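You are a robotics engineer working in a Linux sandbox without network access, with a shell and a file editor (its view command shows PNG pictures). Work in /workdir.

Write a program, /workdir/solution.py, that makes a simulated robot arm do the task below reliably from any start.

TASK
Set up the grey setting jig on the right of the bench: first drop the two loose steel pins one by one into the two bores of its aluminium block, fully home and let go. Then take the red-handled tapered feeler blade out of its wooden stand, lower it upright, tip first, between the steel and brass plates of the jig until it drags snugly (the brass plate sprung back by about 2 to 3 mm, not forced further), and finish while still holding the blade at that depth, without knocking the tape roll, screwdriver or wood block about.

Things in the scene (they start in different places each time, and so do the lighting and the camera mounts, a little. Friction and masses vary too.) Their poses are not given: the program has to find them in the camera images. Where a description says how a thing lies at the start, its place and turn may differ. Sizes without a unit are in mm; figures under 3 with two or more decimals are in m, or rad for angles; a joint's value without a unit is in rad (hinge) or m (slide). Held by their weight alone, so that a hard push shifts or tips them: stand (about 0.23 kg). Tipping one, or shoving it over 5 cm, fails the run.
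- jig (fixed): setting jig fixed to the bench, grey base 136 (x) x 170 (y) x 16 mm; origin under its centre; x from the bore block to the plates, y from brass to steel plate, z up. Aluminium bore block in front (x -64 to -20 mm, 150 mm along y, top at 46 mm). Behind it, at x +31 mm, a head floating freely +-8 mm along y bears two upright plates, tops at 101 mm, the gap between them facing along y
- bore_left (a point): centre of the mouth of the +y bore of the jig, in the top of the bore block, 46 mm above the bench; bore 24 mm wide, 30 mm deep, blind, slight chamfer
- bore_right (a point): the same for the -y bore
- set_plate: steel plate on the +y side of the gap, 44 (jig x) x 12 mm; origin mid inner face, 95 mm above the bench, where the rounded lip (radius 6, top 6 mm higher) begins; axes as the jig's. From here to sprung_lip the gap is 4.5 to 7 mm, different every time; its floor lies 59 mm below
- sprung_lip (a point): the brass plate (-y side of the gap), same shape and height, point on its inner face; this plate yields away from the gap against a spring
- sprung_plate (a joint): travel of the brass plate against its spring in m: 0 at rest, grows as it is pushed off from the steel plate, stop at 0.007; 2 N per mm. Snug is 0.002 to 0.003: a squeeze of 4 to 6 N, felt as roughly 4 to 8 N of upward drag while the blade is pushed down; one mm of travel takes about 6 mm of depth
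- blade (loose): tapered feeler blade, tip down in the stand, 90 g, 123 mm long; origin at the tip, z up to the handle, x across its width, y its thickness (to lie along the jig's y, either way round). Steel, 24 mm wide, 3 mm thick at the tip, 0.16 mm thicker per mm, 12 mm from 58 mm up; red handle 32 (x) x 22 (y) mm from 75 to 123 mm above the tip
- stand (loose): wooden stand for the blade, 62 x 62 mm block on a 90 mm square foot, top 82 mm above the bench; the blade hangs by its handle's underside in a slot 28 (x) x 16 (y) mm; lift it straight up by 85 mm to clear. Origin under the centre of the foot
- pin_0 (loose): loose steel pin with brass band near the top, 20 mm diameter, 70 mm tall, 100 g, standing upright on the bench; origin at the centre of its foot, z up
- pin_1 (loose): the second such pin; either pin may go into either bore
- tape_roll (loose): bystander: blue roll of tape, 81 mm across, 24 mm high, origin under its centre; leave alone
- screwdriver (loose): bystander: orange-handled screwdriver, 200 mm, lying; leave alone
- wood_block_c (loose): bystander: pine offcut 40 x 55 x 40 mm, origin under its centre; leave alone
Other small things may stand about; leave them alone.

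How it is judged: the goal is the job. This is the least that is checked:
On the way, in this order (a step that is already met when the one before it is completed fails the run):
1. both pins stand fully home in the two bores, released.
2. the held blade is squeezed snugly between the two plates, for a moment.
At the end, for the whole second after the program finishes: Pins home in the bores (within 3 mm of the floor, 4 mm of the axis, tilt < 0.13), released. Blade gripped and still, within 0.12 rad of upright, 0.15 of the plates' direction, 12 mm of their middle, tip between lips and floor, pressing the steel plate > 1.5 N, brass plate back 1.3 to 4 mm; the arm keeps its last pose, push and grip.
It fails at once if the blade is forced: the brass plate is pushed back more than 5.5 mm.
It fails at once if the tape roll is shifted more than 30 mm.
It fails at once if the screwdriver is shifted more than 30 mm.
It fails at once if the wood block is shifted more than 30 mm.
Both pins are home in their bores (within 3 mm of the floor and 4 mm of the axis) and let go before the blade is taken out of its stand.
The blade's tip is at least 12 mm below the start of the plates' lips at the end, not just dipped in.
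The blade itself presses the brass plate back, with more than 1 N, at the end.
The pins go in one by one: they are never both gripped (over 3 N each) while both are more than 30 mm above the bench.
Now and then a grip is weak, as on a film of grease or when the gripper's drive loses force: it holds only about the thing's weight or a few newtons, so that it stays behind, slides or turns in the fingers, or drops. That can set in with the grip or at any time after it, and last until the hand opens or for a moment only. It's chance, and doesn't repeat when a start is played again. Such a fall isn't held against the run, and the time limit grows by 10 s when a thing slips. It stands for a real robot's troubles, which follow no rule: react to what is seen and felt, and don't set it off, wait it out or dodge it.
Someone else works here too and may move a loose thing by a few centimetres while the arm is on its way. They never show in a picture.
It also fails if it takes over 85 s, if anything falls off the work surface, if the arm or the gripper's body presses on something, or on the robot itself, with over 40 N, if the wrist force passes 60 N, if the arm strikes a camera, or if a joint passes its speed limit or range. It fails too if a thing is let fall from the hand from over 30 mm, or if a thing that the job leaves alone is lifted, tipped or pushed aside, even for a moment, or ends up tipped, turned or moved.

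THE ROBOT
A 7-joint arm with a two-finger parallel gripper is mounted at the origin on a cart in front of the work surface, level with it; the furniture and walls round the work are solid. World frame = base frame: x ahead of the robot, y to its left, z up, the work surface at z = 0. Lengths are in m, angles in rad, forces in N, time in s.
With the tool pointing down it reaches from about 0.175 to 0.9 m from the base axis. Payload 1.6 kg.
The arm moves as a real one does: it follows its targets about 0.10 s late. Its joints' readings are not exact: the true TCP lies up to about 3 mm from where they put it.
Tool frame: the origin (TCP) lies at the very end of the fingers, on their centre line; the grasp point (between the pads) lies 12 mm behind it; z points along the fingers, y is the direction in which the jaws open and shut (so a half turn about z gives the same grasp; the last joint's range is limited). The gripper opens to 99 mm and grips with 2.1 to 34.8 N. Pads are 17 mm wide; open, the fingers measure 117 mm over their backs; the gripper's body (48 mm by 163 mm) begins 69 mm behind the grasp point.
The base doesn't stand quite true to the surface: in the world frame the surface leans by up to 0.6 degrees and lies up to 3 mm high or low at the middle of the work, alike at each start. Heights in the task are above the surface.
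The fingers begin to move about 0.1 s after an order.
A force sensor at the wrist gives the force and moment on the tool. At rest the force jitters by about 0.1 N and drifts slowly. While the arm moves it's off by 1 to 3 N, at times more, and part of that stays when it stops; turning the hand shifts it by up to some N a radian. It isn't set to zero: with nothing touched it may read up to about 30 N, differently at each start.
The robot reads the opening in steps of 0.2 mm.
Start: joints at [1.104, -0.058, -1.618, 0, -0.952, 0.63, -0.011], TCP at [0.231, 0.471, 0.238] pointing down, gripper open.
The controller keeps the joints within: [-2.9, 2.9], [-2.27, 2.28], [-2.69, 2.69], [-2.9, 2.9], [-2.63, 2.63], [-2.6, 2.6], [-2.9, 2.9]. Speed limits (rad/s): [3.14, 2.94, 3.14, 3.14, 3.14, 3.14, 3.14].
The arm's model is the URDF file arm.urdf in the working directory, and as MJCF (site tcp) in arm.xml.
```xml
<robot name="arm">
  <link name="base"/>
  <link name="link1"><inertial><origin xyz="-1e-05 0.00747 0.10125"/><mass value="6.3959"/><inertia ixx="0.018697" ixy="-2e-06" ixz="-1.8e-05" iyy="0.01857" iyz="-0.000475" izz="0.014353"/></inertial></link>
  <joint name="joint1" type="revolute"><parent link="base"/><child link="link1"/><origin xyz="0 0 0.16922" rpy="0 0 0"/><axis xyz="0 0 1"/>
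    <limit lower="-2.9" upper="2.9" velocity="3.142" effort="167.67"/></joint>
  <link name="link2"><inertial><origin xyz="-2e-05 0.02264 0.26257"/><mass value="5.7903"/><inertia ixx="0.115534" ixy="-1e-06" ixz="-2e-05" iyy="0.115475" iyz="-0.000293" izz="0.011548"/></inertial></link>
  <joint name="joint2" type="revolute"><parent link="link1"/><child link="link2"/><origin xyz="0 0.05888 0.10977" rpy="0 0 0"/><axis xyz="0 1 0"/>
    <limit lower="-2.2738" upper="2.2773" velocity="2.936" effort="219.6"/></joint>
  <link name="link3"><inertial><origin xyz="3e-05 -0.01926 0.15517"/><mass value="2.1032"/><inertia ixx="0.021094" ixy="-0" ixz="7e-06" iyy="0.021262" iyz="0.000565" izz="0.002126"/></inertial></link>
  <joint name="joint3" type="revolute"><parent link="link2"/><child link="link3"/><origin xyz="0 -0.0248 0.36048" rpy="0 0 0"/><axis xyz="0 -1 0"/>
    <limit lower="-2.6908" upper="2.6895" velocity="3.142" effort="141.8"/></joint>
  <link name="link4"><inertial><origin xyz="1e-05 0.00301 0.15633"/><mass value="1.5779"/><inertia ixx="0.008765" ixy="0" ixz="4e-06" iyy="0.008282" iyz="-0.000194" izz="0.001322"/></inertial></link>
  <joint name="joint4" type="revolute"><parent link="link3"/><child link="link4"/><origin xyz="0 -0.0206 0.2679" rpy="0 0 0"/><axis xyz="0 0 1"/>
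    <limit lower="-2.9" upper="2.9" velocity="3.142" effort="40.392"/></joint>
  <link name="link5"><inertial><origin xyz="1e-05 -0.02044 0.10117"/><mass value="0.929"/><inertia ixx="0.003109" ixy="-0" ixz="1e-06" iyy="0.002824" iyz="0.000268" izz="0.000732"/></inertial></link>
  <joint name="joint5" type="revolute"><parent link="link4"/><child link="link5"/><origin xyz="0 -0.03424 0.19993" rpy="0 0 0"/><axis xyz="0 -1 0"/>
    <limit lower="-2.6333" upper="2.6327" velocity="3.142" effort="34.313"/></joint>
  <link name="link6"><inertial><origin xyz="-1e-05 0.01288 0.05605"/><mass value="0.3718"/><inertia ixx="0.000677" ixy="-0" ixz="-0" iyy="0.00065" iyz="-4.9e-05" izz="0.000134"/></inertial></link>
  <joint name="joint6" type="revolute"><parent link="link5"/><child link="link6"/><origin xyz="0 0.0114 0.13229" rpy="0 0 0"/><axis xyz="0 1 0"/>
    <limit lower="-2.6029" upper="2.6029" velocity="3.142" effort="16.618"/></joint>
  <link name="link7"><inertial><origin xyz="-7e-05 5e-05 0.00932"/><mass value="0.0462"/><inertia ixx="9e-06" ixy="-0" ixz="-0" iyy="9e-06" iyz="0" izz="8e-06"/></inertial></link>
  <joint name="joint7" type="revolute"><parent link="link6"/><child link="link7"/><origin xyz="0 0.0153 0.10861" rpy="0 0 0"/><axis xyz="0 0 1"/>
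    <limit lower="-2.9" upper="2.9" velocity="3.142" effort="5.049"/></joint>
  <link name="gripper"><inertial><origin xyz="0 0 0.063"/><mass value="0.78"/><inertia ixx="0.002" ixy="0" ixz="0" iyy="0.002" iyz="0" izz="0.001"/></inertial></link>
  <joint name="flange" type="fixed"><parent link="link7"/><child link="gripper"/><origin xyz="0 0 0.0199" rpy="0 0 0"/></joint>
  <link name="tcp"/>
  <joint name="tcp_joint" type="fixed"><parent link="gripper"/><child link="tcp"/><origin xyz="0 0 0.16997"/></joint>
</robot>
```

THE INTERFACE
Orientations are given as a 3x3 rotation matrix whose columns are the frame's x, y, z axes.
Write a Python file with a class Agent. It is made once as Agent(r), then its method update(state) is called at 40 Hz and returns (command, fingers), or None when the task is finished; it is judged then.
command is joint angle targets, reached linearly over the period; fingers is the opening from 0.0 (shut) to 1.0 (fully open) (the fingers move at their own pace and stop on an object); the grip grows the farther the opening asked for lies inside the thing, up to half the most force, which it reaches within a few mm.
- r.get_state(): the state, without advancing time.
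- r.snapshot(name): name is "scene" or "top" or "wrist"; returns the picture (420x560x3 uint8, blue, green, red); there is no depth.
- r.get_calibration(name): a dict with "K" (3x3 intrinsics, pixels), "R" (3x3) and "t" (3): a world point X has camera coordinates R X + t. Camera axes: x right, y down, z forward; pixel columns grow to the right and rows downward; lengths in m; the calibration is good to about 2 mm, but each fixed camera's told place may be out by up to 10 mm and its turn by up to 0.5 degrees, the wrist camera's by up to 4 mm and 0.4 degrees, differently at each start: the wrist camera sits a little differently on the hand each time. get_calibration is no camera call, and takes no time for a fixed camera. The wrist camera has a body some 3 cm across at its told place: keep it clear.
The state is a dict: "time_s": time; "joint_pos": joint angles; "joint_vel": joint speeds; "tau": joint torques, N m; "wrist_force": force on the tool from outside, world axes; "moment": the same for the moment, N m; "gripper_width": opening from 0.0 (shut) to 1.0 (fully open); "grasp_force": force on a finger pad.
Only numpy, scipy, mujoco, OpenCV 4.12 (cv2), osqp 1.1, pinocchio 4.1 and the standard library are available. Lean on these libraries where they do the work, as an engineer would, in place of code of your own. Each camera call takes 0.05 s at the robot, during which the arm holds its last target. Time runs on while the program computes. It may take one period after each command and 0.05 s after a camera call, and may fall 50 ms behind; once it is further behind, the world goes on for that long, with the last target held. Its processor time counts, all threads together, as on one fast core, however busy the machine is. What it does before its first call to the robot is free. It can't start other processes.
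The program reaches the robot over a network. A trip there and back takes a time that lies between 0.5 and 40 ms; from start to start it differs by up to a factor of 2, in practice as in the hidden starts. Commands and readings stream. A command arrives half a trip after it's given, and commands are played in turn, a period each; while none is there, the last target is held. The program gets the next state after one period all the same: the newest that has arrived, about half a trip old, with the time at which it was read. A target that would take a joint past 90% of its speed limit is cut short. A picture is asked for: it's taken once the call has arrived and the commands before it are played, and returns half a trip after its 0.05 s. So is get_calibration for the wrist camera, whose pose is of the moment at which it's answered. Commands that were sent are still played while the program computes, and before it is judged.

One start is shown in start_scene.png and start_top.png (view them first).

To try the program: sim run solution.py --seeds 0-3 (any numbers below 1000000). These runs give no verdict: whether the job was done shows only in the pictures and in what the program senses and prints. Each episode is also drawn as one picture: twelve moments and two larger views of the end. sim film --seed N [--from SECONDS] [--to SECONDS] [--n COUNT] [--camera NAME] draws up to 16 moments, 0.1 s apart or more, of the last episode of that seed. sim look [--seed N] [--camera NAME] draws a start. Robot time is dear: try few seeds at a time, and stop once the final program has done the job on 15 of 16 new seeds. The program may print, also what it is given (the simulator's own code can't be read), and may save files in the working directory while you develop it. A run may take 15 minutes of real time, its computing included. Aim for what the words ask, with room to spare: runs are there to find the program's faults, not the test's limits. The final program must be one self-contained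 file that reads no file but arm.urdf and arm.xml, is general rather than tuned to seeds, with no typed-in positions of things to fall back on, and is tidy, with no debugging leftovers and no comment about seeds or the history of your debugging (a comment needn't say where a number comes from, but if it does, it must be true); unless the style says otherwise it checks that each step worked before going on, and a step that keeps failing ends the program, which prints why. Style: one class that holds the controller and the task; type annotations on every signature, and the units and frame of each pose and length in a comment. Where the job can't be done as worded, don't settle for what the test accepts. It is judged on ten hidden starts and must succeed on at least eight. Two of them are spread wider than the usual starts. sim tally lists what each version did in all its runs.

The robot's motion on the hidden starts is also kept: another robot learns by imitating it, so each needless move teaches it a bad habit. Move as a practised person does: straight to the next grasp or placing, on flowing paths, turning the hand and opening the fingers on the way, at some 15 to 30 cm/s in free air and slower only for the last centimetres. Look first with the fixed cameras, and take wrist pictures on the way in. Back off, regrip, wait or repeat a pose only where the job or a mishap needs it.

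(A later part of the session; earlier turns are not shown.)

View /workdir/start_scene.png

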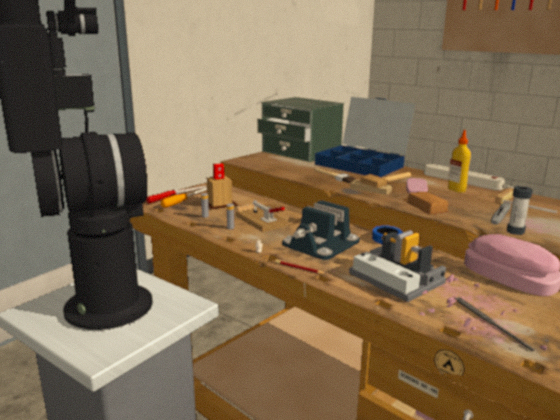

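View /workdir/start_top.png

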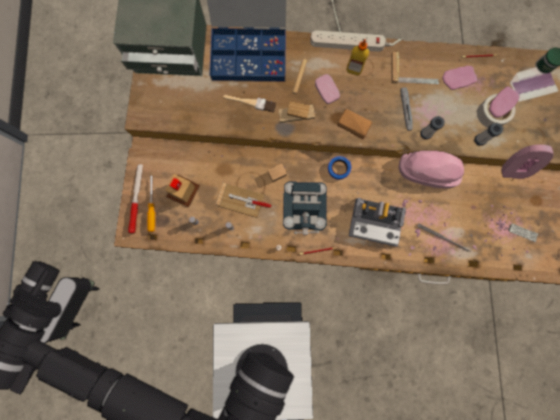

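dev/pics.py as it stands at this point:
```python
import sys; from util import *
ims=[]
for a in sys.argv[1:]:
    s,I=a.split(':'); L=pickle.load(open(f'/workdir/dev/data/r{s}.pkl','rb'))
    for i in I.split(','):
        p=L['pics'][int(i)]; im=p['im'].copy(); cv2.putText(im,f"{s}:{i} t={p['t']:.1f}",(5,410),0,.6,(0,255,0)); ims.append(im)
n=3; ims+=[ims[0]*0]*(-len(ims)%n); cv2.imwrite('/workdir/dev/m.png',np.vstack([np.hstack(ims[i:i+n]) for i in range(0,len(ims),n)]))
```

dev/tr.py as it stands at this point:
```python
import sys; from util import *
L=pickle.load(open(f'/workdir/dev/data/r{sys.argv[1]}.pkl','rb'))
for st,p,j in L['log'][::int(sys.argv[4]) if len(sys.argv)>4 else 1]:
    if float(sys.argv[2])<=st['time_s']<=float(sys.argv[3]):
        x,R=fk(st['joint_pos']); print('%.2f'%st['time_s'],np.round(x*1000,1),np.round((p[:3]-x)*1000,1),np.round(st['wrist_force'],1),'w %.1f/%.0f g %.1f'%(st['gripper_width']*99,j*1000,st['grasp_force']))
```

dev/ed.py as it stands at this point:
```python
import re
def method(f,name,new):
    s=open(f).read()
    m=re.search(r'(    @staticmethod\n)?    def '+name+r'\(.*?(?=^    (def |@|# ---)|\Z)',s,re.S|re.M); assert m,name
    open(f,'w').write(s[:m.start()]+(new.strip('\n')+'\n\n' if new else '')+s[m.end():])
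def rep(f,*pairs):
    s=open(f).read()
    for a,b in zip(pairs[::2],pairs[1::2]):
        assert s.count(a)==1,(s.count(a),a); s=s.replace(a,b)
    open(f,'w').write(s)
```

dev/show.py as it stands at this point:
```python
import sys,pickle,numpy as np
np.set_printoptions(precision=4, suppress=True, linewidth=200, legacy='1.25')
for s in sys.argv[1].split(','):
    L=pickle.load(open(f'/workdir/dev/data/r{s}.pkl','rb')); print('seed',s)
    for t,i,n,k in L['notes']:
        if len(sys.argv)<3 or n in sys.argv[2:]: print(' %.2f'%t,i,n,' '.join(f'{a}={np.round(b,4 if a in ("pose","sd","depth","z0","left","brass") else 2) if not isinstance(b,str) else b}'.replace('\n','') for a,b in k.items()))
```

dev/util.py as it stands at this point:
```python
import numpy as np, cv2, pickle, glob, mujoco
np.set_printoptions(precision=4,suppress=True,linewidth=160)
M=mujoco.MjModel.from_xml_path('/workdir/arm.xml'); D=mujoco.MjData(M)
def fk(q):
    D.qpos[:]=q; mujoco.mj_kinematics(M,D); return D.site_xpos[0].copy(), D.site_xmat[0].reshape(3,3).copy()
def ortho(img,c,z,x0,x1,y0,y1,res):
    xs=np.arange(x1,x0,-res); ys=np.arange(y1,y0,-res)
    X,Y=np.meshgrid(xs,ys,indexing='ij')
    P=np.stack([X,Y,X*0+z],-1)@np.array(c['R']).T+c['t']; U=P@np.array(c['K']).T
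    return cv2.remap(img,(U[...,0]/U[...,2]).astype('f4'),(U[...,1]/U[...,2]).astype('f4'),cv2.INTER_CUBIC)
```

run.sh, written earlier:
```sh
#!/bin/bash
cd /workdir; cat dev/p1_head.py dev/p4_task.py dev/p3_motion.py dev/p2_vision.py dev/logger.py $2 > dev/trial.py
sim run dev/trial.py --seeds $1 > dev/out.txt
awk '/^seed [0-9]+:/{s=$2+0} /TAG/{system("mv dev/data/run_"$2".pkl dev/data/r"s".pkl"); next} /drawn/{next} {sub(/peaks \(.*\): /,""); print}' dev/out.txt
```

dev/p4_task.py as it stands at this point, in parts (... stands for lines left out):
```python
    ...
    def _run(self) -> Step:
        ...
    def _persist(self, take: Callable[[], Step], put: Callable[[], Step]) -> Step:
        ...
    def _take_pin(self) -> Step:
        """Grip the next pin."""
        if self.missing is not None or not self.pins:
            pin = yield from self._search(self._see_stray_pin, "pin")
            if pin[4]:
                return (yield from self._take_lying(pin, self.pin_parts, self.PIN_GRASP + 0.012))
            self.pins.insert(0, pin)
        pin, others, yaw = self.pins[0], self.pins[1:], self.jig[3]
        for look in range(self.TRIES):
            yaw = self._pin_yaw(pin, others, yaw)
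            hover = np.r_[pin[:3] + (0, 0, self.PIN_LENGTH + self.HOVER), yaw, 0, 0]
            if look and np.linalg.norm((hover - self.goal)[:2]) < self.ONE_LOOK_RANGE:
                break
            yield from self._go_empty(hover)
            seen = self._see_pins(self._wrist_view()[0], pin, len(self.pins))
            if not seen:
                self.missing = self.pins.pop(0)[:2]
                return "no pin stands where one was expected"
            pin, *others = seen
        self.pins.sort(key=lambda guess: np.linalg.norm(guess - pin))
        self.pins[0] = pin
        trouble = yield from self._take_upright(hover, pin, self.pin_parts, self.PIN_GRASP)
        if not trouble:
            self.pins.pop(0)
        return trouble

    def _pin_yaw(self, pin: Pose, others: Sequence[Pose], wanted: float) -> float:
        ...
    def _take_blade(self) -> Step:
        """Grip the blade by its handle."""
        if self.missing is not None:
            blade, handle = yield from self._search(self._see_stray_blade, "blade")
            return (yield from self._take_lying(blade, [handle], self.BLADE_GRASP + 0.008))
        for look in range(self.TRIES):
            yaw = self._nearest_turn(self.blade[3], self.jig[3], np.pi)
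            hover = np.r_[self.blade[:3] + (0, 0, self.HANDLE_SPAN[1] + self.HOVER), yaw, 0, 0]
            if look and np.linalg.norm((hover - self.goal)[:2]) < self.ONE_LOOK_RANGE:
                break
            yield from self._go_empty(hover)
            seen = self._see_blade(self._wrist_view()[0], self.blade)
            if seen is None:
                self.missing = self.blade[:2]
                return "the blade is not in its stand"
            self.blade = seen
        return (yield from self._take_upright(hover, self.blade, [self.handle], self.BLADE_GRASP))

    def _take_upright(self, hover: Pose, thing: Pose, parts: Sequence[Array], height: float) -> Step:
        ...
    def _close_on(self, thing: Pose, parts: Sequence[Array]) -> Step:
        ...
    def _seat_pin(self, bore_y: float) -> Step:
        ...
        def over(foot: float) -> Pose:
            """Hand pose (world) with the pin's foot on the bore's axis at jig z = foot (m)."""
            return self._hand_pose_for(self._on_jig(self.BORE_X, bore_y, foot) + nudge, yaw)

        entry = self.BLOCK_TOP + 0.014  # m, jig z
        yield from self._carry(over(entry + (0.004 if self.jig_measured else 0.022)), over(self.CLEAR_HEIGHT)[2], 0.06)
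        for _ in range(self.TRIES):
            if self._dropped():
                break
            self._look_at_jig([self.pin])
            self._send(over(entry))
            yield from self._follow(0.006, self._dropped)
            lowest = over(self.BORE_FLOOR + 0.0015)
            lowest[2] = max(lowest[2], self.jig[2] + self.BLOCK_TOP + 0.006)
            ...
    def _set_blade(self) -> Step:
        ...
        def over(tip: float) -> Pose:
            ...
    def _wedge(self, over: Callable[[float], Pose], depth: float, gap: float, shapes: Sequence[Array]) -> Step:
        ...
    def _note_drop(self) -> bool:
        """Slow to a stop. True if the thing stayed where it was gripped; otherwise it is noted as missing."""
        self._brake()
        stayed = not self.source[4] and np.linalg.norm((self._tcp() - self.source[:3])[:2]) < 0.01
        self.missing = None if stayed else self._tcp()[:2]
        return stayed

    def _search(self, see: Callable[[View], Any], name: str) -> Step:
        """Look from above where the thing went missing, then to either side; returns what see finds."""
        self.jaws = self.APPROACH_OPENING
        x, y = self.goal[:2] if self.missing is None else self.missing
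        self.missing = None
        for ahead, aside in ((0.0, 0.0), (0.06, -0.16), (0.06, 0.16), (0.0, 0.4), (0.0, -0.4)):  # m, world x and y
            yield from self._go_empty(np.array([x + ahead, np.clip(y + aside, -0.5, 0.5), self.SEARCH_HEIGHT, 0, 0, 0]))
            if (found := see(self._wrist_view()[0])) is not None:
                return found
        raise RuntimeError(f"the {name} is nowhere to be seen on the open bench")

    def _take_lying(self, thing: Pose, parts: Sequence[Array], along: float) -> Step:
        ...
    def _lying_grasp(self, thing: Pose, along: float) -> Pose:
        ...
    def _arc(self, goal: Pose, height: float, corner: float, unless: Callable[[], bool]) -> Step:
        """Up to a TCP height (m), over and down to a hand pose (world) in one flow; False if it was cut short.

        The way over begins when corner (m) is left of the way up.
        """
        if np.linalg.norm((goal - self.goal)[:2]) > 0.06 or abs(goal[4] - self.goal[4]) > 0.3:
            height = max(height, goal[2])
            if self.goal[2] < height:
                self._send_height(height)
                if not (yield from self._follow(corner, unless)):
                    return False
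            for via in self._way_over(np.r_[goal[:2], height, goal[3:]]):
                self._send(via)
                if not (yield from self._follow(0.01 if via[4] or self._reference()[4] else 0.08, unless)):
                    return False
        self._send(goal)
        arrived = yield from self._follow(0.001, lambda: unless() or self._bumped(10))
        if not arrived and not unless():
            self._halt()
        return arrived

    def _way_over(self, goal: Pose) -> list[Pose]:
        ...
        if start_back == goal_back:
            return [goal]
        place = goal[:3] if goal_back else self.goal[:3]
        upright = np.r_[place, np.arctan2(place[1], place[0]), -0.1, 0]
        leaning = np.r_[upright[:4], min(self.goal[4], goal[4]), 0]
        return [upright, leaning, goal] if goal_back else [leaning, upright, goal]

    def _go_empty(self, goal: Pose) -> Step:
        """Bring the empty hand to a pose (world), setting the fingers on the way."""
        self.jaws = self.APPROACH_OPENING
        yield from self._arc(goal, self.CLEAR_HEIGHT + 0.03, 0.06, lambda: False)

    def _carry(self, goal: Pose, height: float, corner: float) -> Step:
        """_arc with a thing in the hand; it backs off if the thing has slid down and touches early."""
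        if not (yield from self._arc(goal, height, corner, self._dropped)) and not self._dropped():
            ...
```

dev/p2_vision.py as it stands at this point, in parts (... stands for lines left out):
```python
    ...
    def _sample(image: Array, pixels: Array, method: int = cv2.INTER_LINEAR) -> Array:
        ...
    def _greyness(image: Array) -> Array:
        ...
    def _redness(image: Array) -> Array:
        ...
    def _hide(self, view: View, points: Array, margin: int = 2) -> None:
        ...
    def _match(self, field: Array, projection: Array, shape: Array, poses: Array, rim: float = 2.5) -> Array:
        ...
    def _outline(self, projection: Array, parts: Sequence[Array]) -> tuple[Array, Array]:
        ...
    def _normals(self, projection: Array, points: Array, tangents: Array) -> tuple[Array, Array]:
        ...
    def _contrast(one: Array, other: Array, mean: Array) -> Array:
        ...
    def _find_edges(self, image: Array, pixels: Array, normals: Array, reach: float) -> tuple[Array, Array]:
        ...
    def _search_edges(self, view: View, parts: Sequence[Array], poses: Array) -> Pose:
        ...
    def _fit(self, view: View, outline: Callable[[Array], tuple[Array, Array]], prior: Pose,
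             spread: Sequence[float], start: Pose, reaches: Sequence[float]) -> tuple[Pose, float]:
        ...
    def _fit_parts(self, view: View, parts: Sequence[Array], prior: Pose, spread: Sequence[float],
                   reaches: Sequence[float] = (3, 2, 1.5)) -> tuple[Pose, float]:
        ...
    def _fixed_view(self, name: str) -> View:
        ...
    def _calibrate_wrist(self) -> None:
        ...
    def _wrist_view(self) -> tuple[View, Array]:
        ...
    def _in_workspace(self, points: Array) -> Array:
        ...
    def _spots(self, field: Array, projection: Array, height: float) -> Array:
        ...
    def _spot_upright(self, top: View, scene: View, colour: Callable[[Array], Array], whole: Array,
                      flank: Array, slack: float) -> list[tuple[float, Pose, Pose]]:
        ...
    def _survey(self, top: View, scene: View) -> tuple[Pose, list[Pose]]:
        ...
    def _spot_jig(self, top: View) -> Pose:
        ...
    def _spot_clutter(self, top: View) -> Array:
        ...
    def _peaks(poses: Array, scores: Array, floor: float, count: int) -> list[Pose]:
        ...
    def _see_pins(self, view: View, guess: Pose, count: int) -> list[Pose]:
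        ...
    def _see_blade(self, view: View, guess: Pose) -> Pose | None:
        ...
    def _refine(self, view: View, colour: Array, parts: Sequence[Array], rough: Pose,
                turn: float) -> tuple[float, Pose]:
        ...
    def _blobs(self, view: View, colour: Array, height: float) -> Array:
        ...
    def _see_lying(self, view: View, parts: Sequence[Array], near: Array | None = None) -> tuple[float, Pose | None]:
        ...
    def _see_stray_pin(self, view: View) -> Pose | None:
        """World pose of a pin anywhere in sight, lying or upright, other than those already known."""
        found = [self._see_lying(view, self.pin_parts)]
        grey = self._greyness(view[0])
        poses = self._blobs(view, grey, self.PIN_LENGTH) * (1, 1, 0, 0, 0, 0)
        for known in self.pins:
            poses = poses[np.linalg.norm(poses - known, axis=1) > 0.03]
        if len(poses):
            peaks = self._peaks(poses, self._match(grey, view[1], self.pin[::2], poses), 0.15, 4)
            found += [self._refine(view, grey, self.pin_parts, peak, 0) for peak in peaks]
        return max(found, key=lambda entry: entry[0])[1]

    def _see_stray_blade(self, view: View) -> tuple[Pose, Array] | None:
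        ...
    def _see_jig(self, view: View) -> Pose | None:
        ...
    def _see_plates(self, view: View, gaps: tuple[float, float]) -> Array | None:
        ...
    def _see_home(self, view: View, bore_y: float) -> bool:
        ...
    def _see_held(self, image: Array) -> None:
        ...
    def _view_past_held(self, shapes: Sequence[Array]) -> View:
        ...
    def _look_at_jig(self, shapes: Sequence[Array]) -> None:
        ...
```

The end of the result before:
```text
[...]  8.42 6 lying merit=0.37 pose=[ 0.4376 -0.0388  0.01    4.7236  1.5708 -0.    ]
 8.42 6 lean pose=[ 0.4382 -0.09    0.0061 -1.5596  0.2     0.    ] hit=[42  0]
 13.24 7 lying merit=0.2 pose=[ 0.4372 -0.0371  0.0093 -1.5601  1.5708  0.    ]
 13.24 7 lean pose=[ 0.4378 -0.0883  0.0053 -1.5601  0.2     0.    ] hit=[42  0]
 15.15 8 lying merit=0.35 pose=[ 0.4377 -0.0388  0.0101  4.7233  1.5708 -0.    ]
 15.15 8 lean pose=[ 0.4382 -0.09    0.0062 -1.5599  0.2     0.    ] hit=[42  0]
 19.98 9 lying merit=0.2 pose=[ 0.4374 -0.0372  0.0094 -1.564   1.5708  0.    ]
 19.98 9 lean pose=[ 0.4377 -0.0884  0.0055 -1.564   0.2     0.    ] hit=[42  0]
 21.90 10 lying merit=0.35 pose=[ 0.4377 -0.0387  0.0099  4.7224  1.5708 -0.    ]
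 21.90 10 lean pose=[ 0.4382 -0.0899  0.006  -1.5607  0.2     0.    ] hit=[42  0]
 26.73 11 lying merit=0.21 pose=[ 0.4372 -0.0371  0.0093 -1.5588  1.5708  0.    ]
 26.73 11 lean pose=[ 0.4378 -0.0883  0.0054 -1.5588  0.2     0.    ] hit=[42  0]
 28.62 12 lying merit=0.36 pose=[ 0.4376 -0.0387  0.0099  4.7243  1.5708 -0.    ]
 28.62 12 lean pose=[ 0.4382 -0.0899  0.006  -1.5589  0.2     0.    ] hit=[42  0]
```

```bash
cd /workdir/dev; python3 pics.py 12:5,6,-2 13:5,7,-2 14:5,6,-2; python3 tr.py 12 9.4 10.7 2;  python3 tr.py 13 12.2 12.8 2
```

View /workdir/dev/m.png

```text
9.43 [439.9 -89.4  57.9] [  0.2  -0.  -11.7] [ 5.  10.7 -2.2] w 33.6/34 g 0.0
9.47 [439.8 -89.4  52.5] [  0.3  -0.1 -10. ] [ 6.  11.4 -2.1] w 33.6/34 g 0.0
9.53 [439.6 -89.4  47.7] [ 0.5 -0.1 -8.3] [ 6.  10.7 -2.4] w 33.6/34 g 0.0
9.57 [439.6 -89.3  43.6] [ 0.5 -0.1 -6.6] [ 6.5 10.7 -2.3] w 33.6/34 g 0.0
9.62 [439.6 -89.4  40.3] [ 0.5 -0.1 -5. ] [ 6.3 11.1 -1.7] w 33.6/34 g 0.0
9.68 [439.7 -89.4  37.7] [ 0.4 -0.1 -3.6] [ 6.  10.7 -2.1] w 33.6/34 g 0.0
9.72 [439.8 -89.4  35.8] [ 0.3 -0.1 -2.5] [ 6.2 10.4 -2.2] w 33.6/34 g 0.0
9.78 [439.9 -89.5  34.5] [ 0.2  0.  -1.7] [ 6.1 11.1 -2.4] w 33.6/34 g 0.0
9.82 [440.  -89.5  33.7] [ 0.1  0.1 -1.6] [ 5.9 10.9 -2.1] w 33.6/34 g 0.0
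9.88 [440.2 -89.6  33.3] [-0.1  0.1 -1.9] [ 5.8 10.8 -1.8] w 33.6/34 g 0.0
9.93 [440.4 -89.7  32.9] [-0.3  0.2 -2.5] [ 5.8 10.5 -2.1] w 33.6/34 g 0.0
9.97 [440.6 -89.8  32.3] [-0.5  0.3 -3.1] [ 5.8 10.9 -1.9] w 33.6/34 g 0.0
10.03 [440.6 -89.8  31.5] [-0.5  0.3 -3.5] [ 6.  10.7 -1.6] w 33.6/34 g 0.0
10.07 [440.6 -89.8  30.4] [-0.5  0.3 -3.9] [ 6.  10.7 -1.6] w 33.6/34 g 0.0
10.12 [440.5 -89.7  29.1] [-0.4  0.2 -4. ] [ 6.1 10.8 -2.2] w 33.6/34 g 0.0
10.18 [440.4 -89.7  27.6] [-0.3  0.2 -4. ] [ 5.9 10.9 -1.9] w 33.6/34 g 0.0
10.22 [440.3 -89.6  25.9] [-0.2  0.1 -3.9] [ 6.1 10.6 -2.4] w 33.6/34 g 0.0
10.28 [440.1 -89.6  24.3] [-0.   0.1 -3.7] [ 6.2 10.7 -2.5] w 33.6/34 g 0.0
10.32 [440.  -89.5  22.7] [ 0.1  0.1 -3.6] [ 6.6 10.7 -2.1] w 33.6/34 g 0.0
10.38 [440.  -89.5  21.1] [ 0.1  0.  -3.6] [ 5.5 10.9 -2. ] w 33.6/34 g 0.0
10.43 [440.  -89.5  19.6] [ 0.1  0.1 -3.6] [ 5.6 10.8 -2. ] w 33.6/34 g 0.0
10.47 [440.  -89.5  18.1] [ 0.1  0.  -3.6] [ 5.9 10.7 -2. ] w 33.6/34 g 0.0
10.53 [440.  -89.5  16.7] [ 0.1  0.1 -3.6] [ 5.5 10.7 -1.8] w 33.6/34 g 0.0
10.57 [440.1 -89.5  15.2] [ 0.   0.  -3.6] [ 6.1 11.  -2.2] w 33.6/34 g 0.0
10.62 [440.1 -89.6  13.7] [ 0.   0.1 -3.4] [ 5.8 10.8 -2.3] w 33.6/34 g 0.0
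10.68 [440.1 -89.6  12.3] [ 0.   0.1 -3.1] [ 5.9 10.7 -1.8] w 33.6/34 g 0.0
12.24 [421.  -69.1  53.4] [  0.3  -0.2 -10.6] [ 4.5 13.5  4.7] w 33.6/34 g 0.0
12.29 [420.8 -69.1  48.6] [ 0.5 -0.2 -8.8] [ 4.4 13.3  4.7] w 33.6/34 g 0.0
12.34 [420.8 -69.1  44.5] [ 0.5 -0.2 -7. ] [ 4.7 13.5  4. ] w 33.6/34 g 0.0
12.39 [420.8 -69.1  41.1] [ 0.5 -0.2 -5.3] [ 4.4 13.3  4.6] w 33.6/34 g 0.0
12.44 [420.9 -69.1  38.5] [ 0.4 -0.2 -3.8] [ 4.8 13.5  4.2] w 33.6/34 g 0.0
12.49 [421.  -69.2  36.5] [ 0.3 -0.1 -2.6] [ 5.1 13.3  4.6] w 33.6/34 g 0.0
12.54 [421.1 -69.2  35.2] [ 0.2 -0.1 -1.8] [ 4.6 13.3  4.7] w 33.6/34 g 0.0
12.59 [421.3 -69.3  34.4] [ 0.1 -0.  -1.6] [ 4.7 13.3  4.3] w 33.6/34 g 0.0
12.64 [421.4 -69.4  33.9] [-0.1  0.  -2. ] [ 4.9 13.2  4.4] w 33.6/34 g 0.0
12.69 [421.7 -69.4  33.6] [-0.3  0.1 -2.6] [ 4.8 13.1  4.9] w 33.6/34 g 0.0
12.74 [421.9 -69.5  33.1] [-0.5  0.2 -3.2] [ 4.8 13.4  4.8] w 33.6/34 g 0.0
12.79 [421.9 -69.5  32.3] [-0.6  0.2 -3.7] [ 4.8 13.5  4.5] w 33.6/34 g 0.0
```

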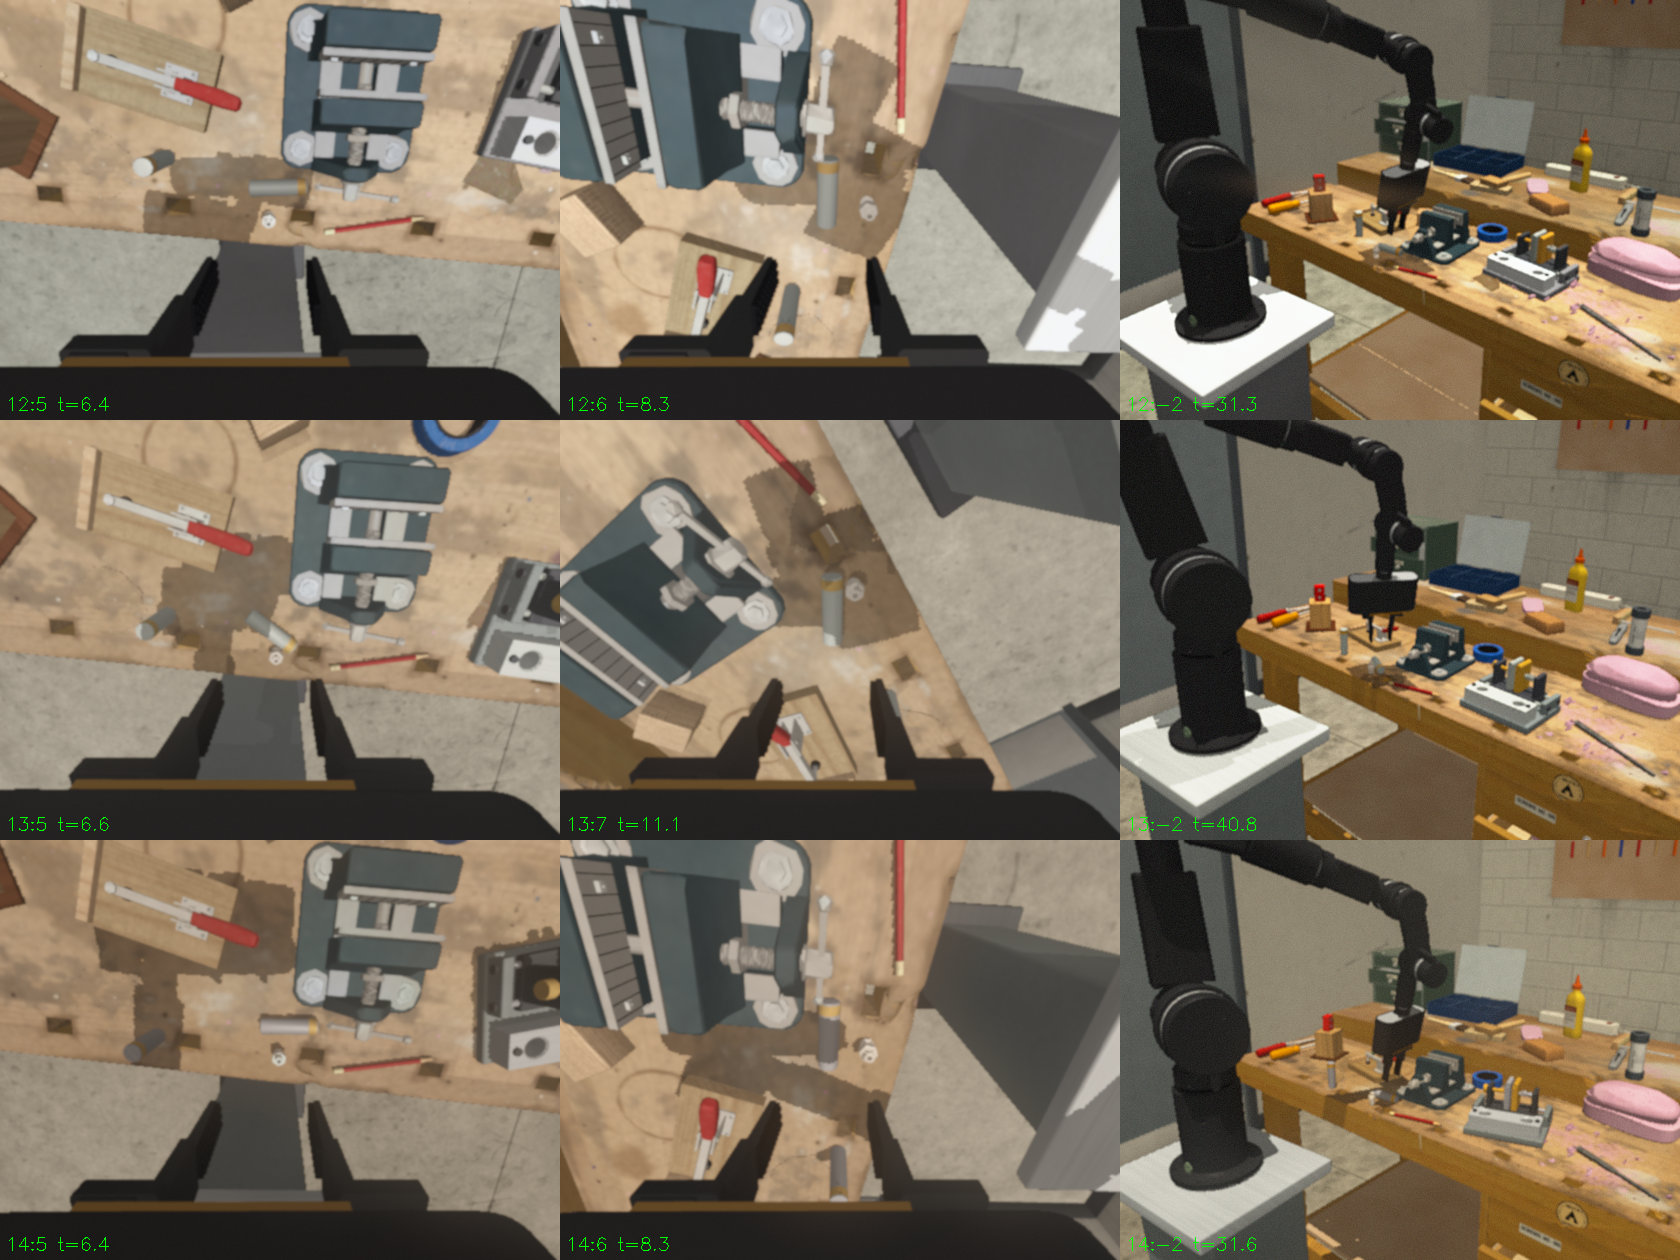

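```bash
cd /workdir/dev; python3 tr.py 13 12.8 13.1; python3 - <<'E'
from ed import *
f='p4_task.py'
method(f,'_take_lying','''
    def _take_lying(self, thing: Pose, parts: Sequence[Array], spots: list[float]) -> Step:
        """Grip a lying thing (world pose), once it is at rest, at the freest of some spots (m, its own z)."""
        opening = np.ptp(parts[0][:, 1]) + 0.012  # m
        for _ in range(2 * self.TRIES):
            grasp = self._lying_grasp(thing, spots[0])
            yield from self._go_empty(np.r_[grasp[:2], self.LIP_Z + 0.015, grasp[3:]], opening)
            view = self._wrist_view()[0]
            self.missing, before = thing[:2], thing
            if (thing := self._see_lying(view, parts, thing[:2])[1]) is None:
                return "the fallen thing has rolled out of sight"
            if np.linalg.norm((thing - before)[:2]) > 0.006:
                continue
            spots.sort(key=lambda spot: self._crowding(view, thing, spot, opening))
            grasp = self._lying_grasp(thing, spots.pop(0))
            self._send(np.r_[grasp[:2], self.goal[2], grasp[3:]])
            yield from self._follow(0.02)
            self._send(grasp, 0.06)
            trouble = yield from self._close_on(thing, parts)
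            if not trouble:
                self.missing = None
            if not trouble or not spots:
                return trouble
        return "the fallen thing does not come to rest"
''')
rep(f,"if pin[4]:","if pin[4] > 1:","self.pin_parts, self.PIN_GRASP + 0.012)","self.pin_parts, [0.046, 0.026, 0.059, 0.036])","[handle], self.BLADE_GRASP + 0.008)","[handle], [0.095, 0.112, 0.084])","not self.source[4] and","self.source[4] < 1 and",
'''goal: Pose) -> Step:
        """Bring the empty hand to a pose (world), setting the fingers on the way."""
        self.jaws = self.APPROACH_OPENING''','''goal: Pose, opening: float = APPROACH_OPENING) -> Step:
        """Bring the empty hand to a pose (world), setting the fingers to an opening (m) on the way."""
        self.jaws = opening''',"self.BLOCK_TOP + 0.006)","self.BLOCK_TOP + 0.004 + 0.009 * abs(np.sin(lowest[4])))",
"0.01 if via[4] or self._reference()[4] else 0.08","0.08 if abs(via[4] - self._reference()[4]) < 0.1 else 0.015",
"        self.jaws = self.APPROACH_OPENING\n        x, y","        x, y")
f='p2_vision.py'
method(f,'_see_stray_pin','''
    def _crowding(self, view: View, thing: Pose, spot: float, opening: float) -> float:
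        """Share of the bench that is not bare where fingers at an opening (m) would flank a lying thing.

        thing is its world pose and spot (m) the z of the grip in its own frame.
        """
        aside = opening / 2 + np.linspace(0, 0.02, 6)
        patch = self._box((0,), np.r_[aside, -aside], spot + np.linspace(-0.022, 0.022, 12))
        pixels = self._project(view[1] @ self._frame(thing), patch)[None]
        blue, green, red = np.moveaxis(self._sample(view[0], pixels), -1, 0)
        return round(float(np.mean((blue > 0.88 * red) | (green < 0.5 * red))), 2)

    def _see_stray_pin(self, view: View) -> Pose | None:
        """World pose of a pin anywhere in sight, lying or upright, other than those already known."""
        found = [self._see_lying(view, self.pin_parts)]
        grey = self._greyness(view[0])
        poses = self._blobs(view, grey, self.PIN_LENGTH) * (1, 1, 0, 0, 0, 0)
        if len(poses):
            for peak in self._peaks(poses, self._match(grey, view[1], self.pin[::2], poses), 0.15, 4):
                merit, pose = self._refine(view, grey, self.pin_parts, peak, 0)
                known = any(np.linalg.norm(pose - pin) < 0.05 for pin in self.pins)
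                found.append((0.4 * merit if known else merit, pose))
        return max(found, key=lambda entry: entry[0])[1]
''')
rep(f,"other than those already known","preferring one that is not already known")
E
./run.sh 12-13 dev/inj.py; python3 show.py 12,13 lying lean held home jig | cut -c1-150
```

```text
12.82 [421.9 -69.5  31.8] [-0.6  0.2 -4. ] [ 4.8 13.5  4.7] w 33.6/34 g 0.0
12.84 [421.9 -69.5  31.3] [-0.6  0.2 -4.1] [ 5.  13.5  4.8] w 33.6/34 g 0.0
12.87 [421.8 -69.5  30.6] [-0.5  0.2 -4.2] [ 5.3 13.4  5.3] w 33.6/34 g 0.0
12.89 [421.8 -69.5  29.9] [-0.5  0.2 -4.3] [ 5.  13.4  4.7] w 33.6/34 g 0.0
12.92 [421.7 -69.5  29.2] [-0.4  0.1 -4.3] [ 4.9 13.4  4.8] w 33.6/34 g 0.0
12.94 [421.7 -69.4  28.5] [0. 0. 0.] [ 4.7 13.6 12.3] w 33.6/40 g 3.8
12.97 [422.  -69.3  28.1] [-0.3 -0.2  0.4] [ 4.6 14.1 20.9] w 33.6/40 g 8.1
12.99 [422.5 -69.1  27.8] [-0.8 -0.4  0.8] [ 4.7 14.2 25. ] w 33.6/40 g 10.2
13.02 [422.8 -68.9  27.8] [-1.1 -0.5  1.1] [ 4.5 13.9 21.7] w 33.6/40 g 8.6
13.04 [423.1 -69.   28.1] [-1.3 -0.5  1.3] [ 4.1 13.5 16.2] w 33.6/40 g 5.7
13.07 [423.2 -69.   28.3] [-1.5 -0.4  1.9] [ 4.6 13.  12.3] w 33.9/40 g 3.6
13.09 [423.4 -69.2  28.6] [-1.6 -0.2  2.8] [ 5.3 12.4  9.9] w 36.1/40 g 2.4
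seed 12: ran (16.26 s, 0.16 s of it while the program computed)
  {'wrist_N': 3.82, 'joint_speed': 0.9}
  printed:
    INJECT 4.7
    5.1 s: the pin slipped out of the fingers
    Giving up: the wrist camera does not show the jig where the top camera did
seed 13: ran (20.02 s, 0.13 s of it while the program computed)
  {'wrist_N': 39.99, 'joint_speed': 0.79}; upsets: ['pin_0 was moved 32 mm at 1.5 s']
  printed:
    INJECT 4.9083
    5.3 s: the pin slipped out of the fingers
    Giving up: the wrist camera does not show the jig where the top camera did
2 run
seed 12
 3.48 4 held support=1.0 pose=[-0.0004 -0.0001 -0.0404 -0.      0.0074  0.    ] d=[-0.26 -0.09 -0.27 -0.    7.09  0.  ]
 6.13 5 lying merit=0.28 pose=[ 0.4379 -0.0381  0.0099 -1.5516  1.5708  0.    ]
 6.13 5 lean pose=[ 0.4387 -0.0833  0.006  -1.5516  0.2     0.    ] hit=[29  0]
 8.03 6 lying merit=0.42 pose=[ 0.4388 -0.039   0.0095 -1.5561  1.5708  0.    ]
 8.03 6 lean pose=[ 0.4392 -0.0642  0.0055 -1.5561  0.2     0.    ] hit=[19  0]
 10.54 7 held support=0.9 pose=[-0.024  -0.0003 -0.0014 -0.      1.3676  0.    ] d=[ 1.44 -0.28 -0.11 -0.   -3.07  0.  ]
 14.78 8 held support=0.85 pose=[-0.0237 -0.0004 -0.0014 -0.      1.3603  0.    ] d=[ 0.32 -0.11 -0.03 -0.   -7.35  0.  ]
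 14.78 8 jig support=0.05 pose=[ 0.5195 -0.4108  0.0008 -0.1857  0.     -0.    ] d=[-1.93 -9.2   0.83 16.58  0.   -0.  ]
seed 13
 3.66 4 held support=1.0 pose=[ 0.     -0.     -0.0404  0.     -0.0027 -0.    ] d=[ 0.14 -0.04 -0.33  0.   -2.84 -0.  ]
 6.38 5 lying merit=0.2 pose=[ 0.4345 -0.027   0.0092  4.1727  1.5708  0.    ]
 6.38 5 lean pose=[ 0.4112 -0.0658  0.0053 -2.1104  0.2     0.    ] hit=[11  0]
 8.75 6 lying merit=0.39 pose=[ 0.433  -0.0294  0.011   4.1661  1.5708  0.    ]
 8.75 6 lean pose=[ 0.4095 -0.068   0.0071 -2.1171  0.2     0.    ] hit=[10  0]
 11.15 6 lean pose=[ 0.4199 -0.0509  0.0071 -2.1171  0.2     0.    ] hit=[13  0]
 11.79 7 lying merit=0.42 pose=[ 0.4337 -0.0295  0.0105  4.1648  1.5708  0.    ]
 11.79 7 lean pose=[ 0.4205 -0.051   0.0066 -2.1184  0.2     0.    ] hit=[13  0]
 14.20 8 held support=0.96 pose=[-0.0238 -0.0003 -0.0019 -0.      1.3655  0.    ] d=[ 1.66 -0.35 -0.59 -0.   -5.23  0.  ]
 18.52 9 held support=0.79 pose=[-0.0231 -0.0002 -0.0038 -0.      1.358   0.    ] d=[ 0.73  0.12 -1.91  0.   -7.55 -0.  ]
 18.52 9 jig support=0.17 pose=[ 0.4231 -0.4241  0.0046 -0.1661 -0.     -0.    ] d=[-25.4  -19.06   4.56 -18.78  -0.     0.  ]
```

```bash
cd /workdir/dev; python3 pics.py 12:7,8,-2 13:6,9,-2; cat > jt.py <<'E'
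import sys; from util import *
L=pickle.load(open(f'/workdir/dev/data/r{sys.argv[1]}.pkl','rb'))
for st,p,j in L['log'][::int(sys.argv[4])]:
    if float(sys.argv[2])<=st['time_s']<=float(sys.argv[3]): print('%.2f'%st['time_s'],p.round(2),st['joint_pos'].round(2),st['joint_vel'].round(1))
E
python3 jt.py 12 10.5 15 6
```

View /workdir/dev/m.png

```text
10.57 [ 0.44 -0.06  0.01 -1.56  0.2   0.  ] [-0.33  0.03 -2.01  0.2  -0.89  0.29  1.14] [-0. -0.  0. -0. -0.  0. -0.]
10.72 [ 0.44 -0.06  0.01 -1.56  0.2   0.  ] [-0.33  0.03 -2.01  0.2  -0.89  0.29  1.14] [ 0. -0. -0. -0.  0.  0.  0.]
10.87 [ 0.44 -0.06  0.03 -1.56  0.2   0.  ] [-0.33  0.02 -2.01  0.2  -0.9   0.3   1.14] [ 0.  -0.2  0.1 -0.  -0.1  0.1  0.1]
11.02 [ 0.44 -0.06  0.07 -1.56  0.2   0.  ] [-0.33 -0.02 -1.99  0.2  -0.92  0.33  1.15] [-0.  -0.3  0.1 -0.  -0.2  0.2  0.1]
11.17 [ 0.44 -0.06  0.11 -1.56  0.2   0.  ] [-0.33 -0.08 -1.97  0.19 -0.95  0.37  1.17] [ 0.  -0.4  0.2 -0.  -0.2  0.4  0.1]
11.32 [ 0.44 -0.07  0.14 -1.55  0.2   0.  ] [-0.33 -0.13 -1.93  0.19 -0.98  0.42  1.18] [-0.  -0.3  0.3 -0.  -0.2  0.3  0.1]
11.47 [ 0.44 -0.09  0.15 -1.51  0.18  0.  ] [-0.34 -0.15 -1.89  0.18 -1.    0.47  1.17] [-0.1 -0.   0.2 -0.1 -0.1  0.3 -0.2]
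11.62 [ 0.44 -0.12  0.16 -1.44  0.16  0.  ] [-0.36 -0.14 -1.85  0.16 -1.    0.5   1.11] [-0.2  0.2  0.2 -0.2  0.   0.2 -0.6]
11.77 [ 0.45 -0.16  0.16 -1.35  0.12  0.  ] [-0.4  -0.11 -1.82  0.13 -0.99  0.52  1.01] [-0.3  0.3  0.2 -0.2  0.1  0.1 -0.8]
11.92 [ 0.45 -0.2   0.16 -1.26  0.09  0.  ] [-0.45 -0.06 -1.78  0.09 -0.97  0.54  0.88] [-0.3  0.3  0.3 -0.2  0.2  0.1 -0.9]
12.07 [ 0.46 -0.24  0.16 -1.17  0.06  0.  ] [-0.49 -0.02 -1.74  0.06 -0.94  0.55  0.75] [-0.3  0.3  0.2 -0.2  0.2  0.  -0.9]
12.22 [ 0.46 -0.28  0.16 -1.08  0.02  0.  ] [-0.54  0.02 -1.7   0.03 -0.91  0.55  0.62] [-0.3  0.3  0.2 -0.2  0.2  0.  -0.9]
12.37 [ 0.46 -0.33  0.16 -0.99 -0.01  0.  ] [-0.58  0.05 -1.67  0.01 -0.89  0.55  0.48] [-0.3  0.3  0.2 -0.1  0.2 -0.  -0.9]
12.52 [ 0.47 -0.37  0.16 -0.9  -0.04  0.  ] [-0.63  0.1  -1.63 -0.   -0.85  0.55  0.35] [-0.3  0.3  0.3 -0.1  0.2 -0.  -0.9]
12.67 [ 0.47 -0.41  0.16 -0.82 -0.07  0.  ] [-0.68  0.14 -1.59 -0.01 -0.82  0.55  0.21] [-0.3  0.3  0.3 -0.   0.2 -0.  -0.9]
12.82 [ 0.47 -0.43  0.16 -0.77 -0.09  0.  ] [-0.72  0.18 -1.55 -0.01 -0.79  0.55  0.09] [-0.2  0.2  0.2  0.   0.2 -0.  -0.6]
12.97 [ 0.47 -0.44  0.16 -0.75 -0.12  0.  ] [-0.75  0.2  -1.53 -0.   -0.78  0.55  0.02] [-0.1  0.1  0.1  0.   0.1 -0.1 -0.3]
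13.12 [ 0.47 -0.44  0.16 -0.75 -0.2   0.  ] [-0.76  0.19 -1.55 -0.   -0.76  0.51 -0.01] [-0.  -0.3 -0.3  0.   0.1 -0.4 -0.1]
13.27 [ 0.47 -0.44  0.16 -0.75 -0.33  0.  ] [-0.76  0.12 -1.63  0.   -0.75  0.42 -0.01] [-0.  -0.6 -0.7  0.   0.1 -0.8 -0. ]
13.42 [ 0.47 -0.44  0.16 -0.75 -0.51  0.  ] [-0.76  0.02 -1.77  0.   -0.73  0.27 -0.01] [-0.  -0.8 -1.   0.   0.2 -1.2 -0. ]
13.57 [ 0.47 -0.44  0.16 -0.75 -0.69  0.  ] [-0.76 -0.1  -1.93  0.01 -0.7   0.08 -0.02] [-0.  -0.7 -1.1  0.   0.2 -1.3 -0.1]
13.72 [ 0.47 -0.44  0.16 -0.75 -0.87  0.  ] [-0.76 -0.2  -2.08  0.02 -0.66 -0.12 -0.03] [-0.  -0.6 -1.   0.1  0.3 -1.4 -0.2]
13.87 [ 0.47 -0.44  0.16 -0.75 -1.05  0.  ] [-0.78 -0.27 -2.21  0.1  -0.61 -0.31 -0.13] [-0.2 -0.3 -0.9  1.6  0.7 -0.7 -1.7]
14.02 [ 0.47 -0.44  0.16 -0.75 -1.21  0.  ] [-0.79 -0.31 -2.35  0.29 -0.31 -0.19 -0.29] [ 0.1 -0.2 -0.9 -0.8  2.7  1.2  0.8]
14.17 [ 0.47 -0.44  0.15 -0.75 -1.32  0.  ] [-0.78 -0.31 -2.51  0.07  0.11 -0.11 -0.08] [ 0.1  0.3 -1.2 -1.5  2.8 -0.4  1.5]
14.32 [ 0.47 -0.44  0.14 -0.75 -1.36  0.  ] [-0.77 -0.22 -2.62 -0.03  0.33 -0.23  0.02] [ 0.   0.7 -0.2 -0.1  0.5 -0.7  0.1]
14.47 [ 0.47 -0.44  0.13 -0.75 -1.37  0.  ] [-0.77 -0.13 -2.62 -0.03  0.39 -0.31  0.02] [ 0.   0.5  0.1  0.   0.3 -0.3 -0. ]
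14.62 [ 0.47 -0.44  0.11 -0.75 -1.37  0.  ] [-0.77 -0.06 -2.61 -0.03  0.42 -0.35  0.02] [ 0.   0.4  0.1  0.   0.2 -0.2 -0. ]
```

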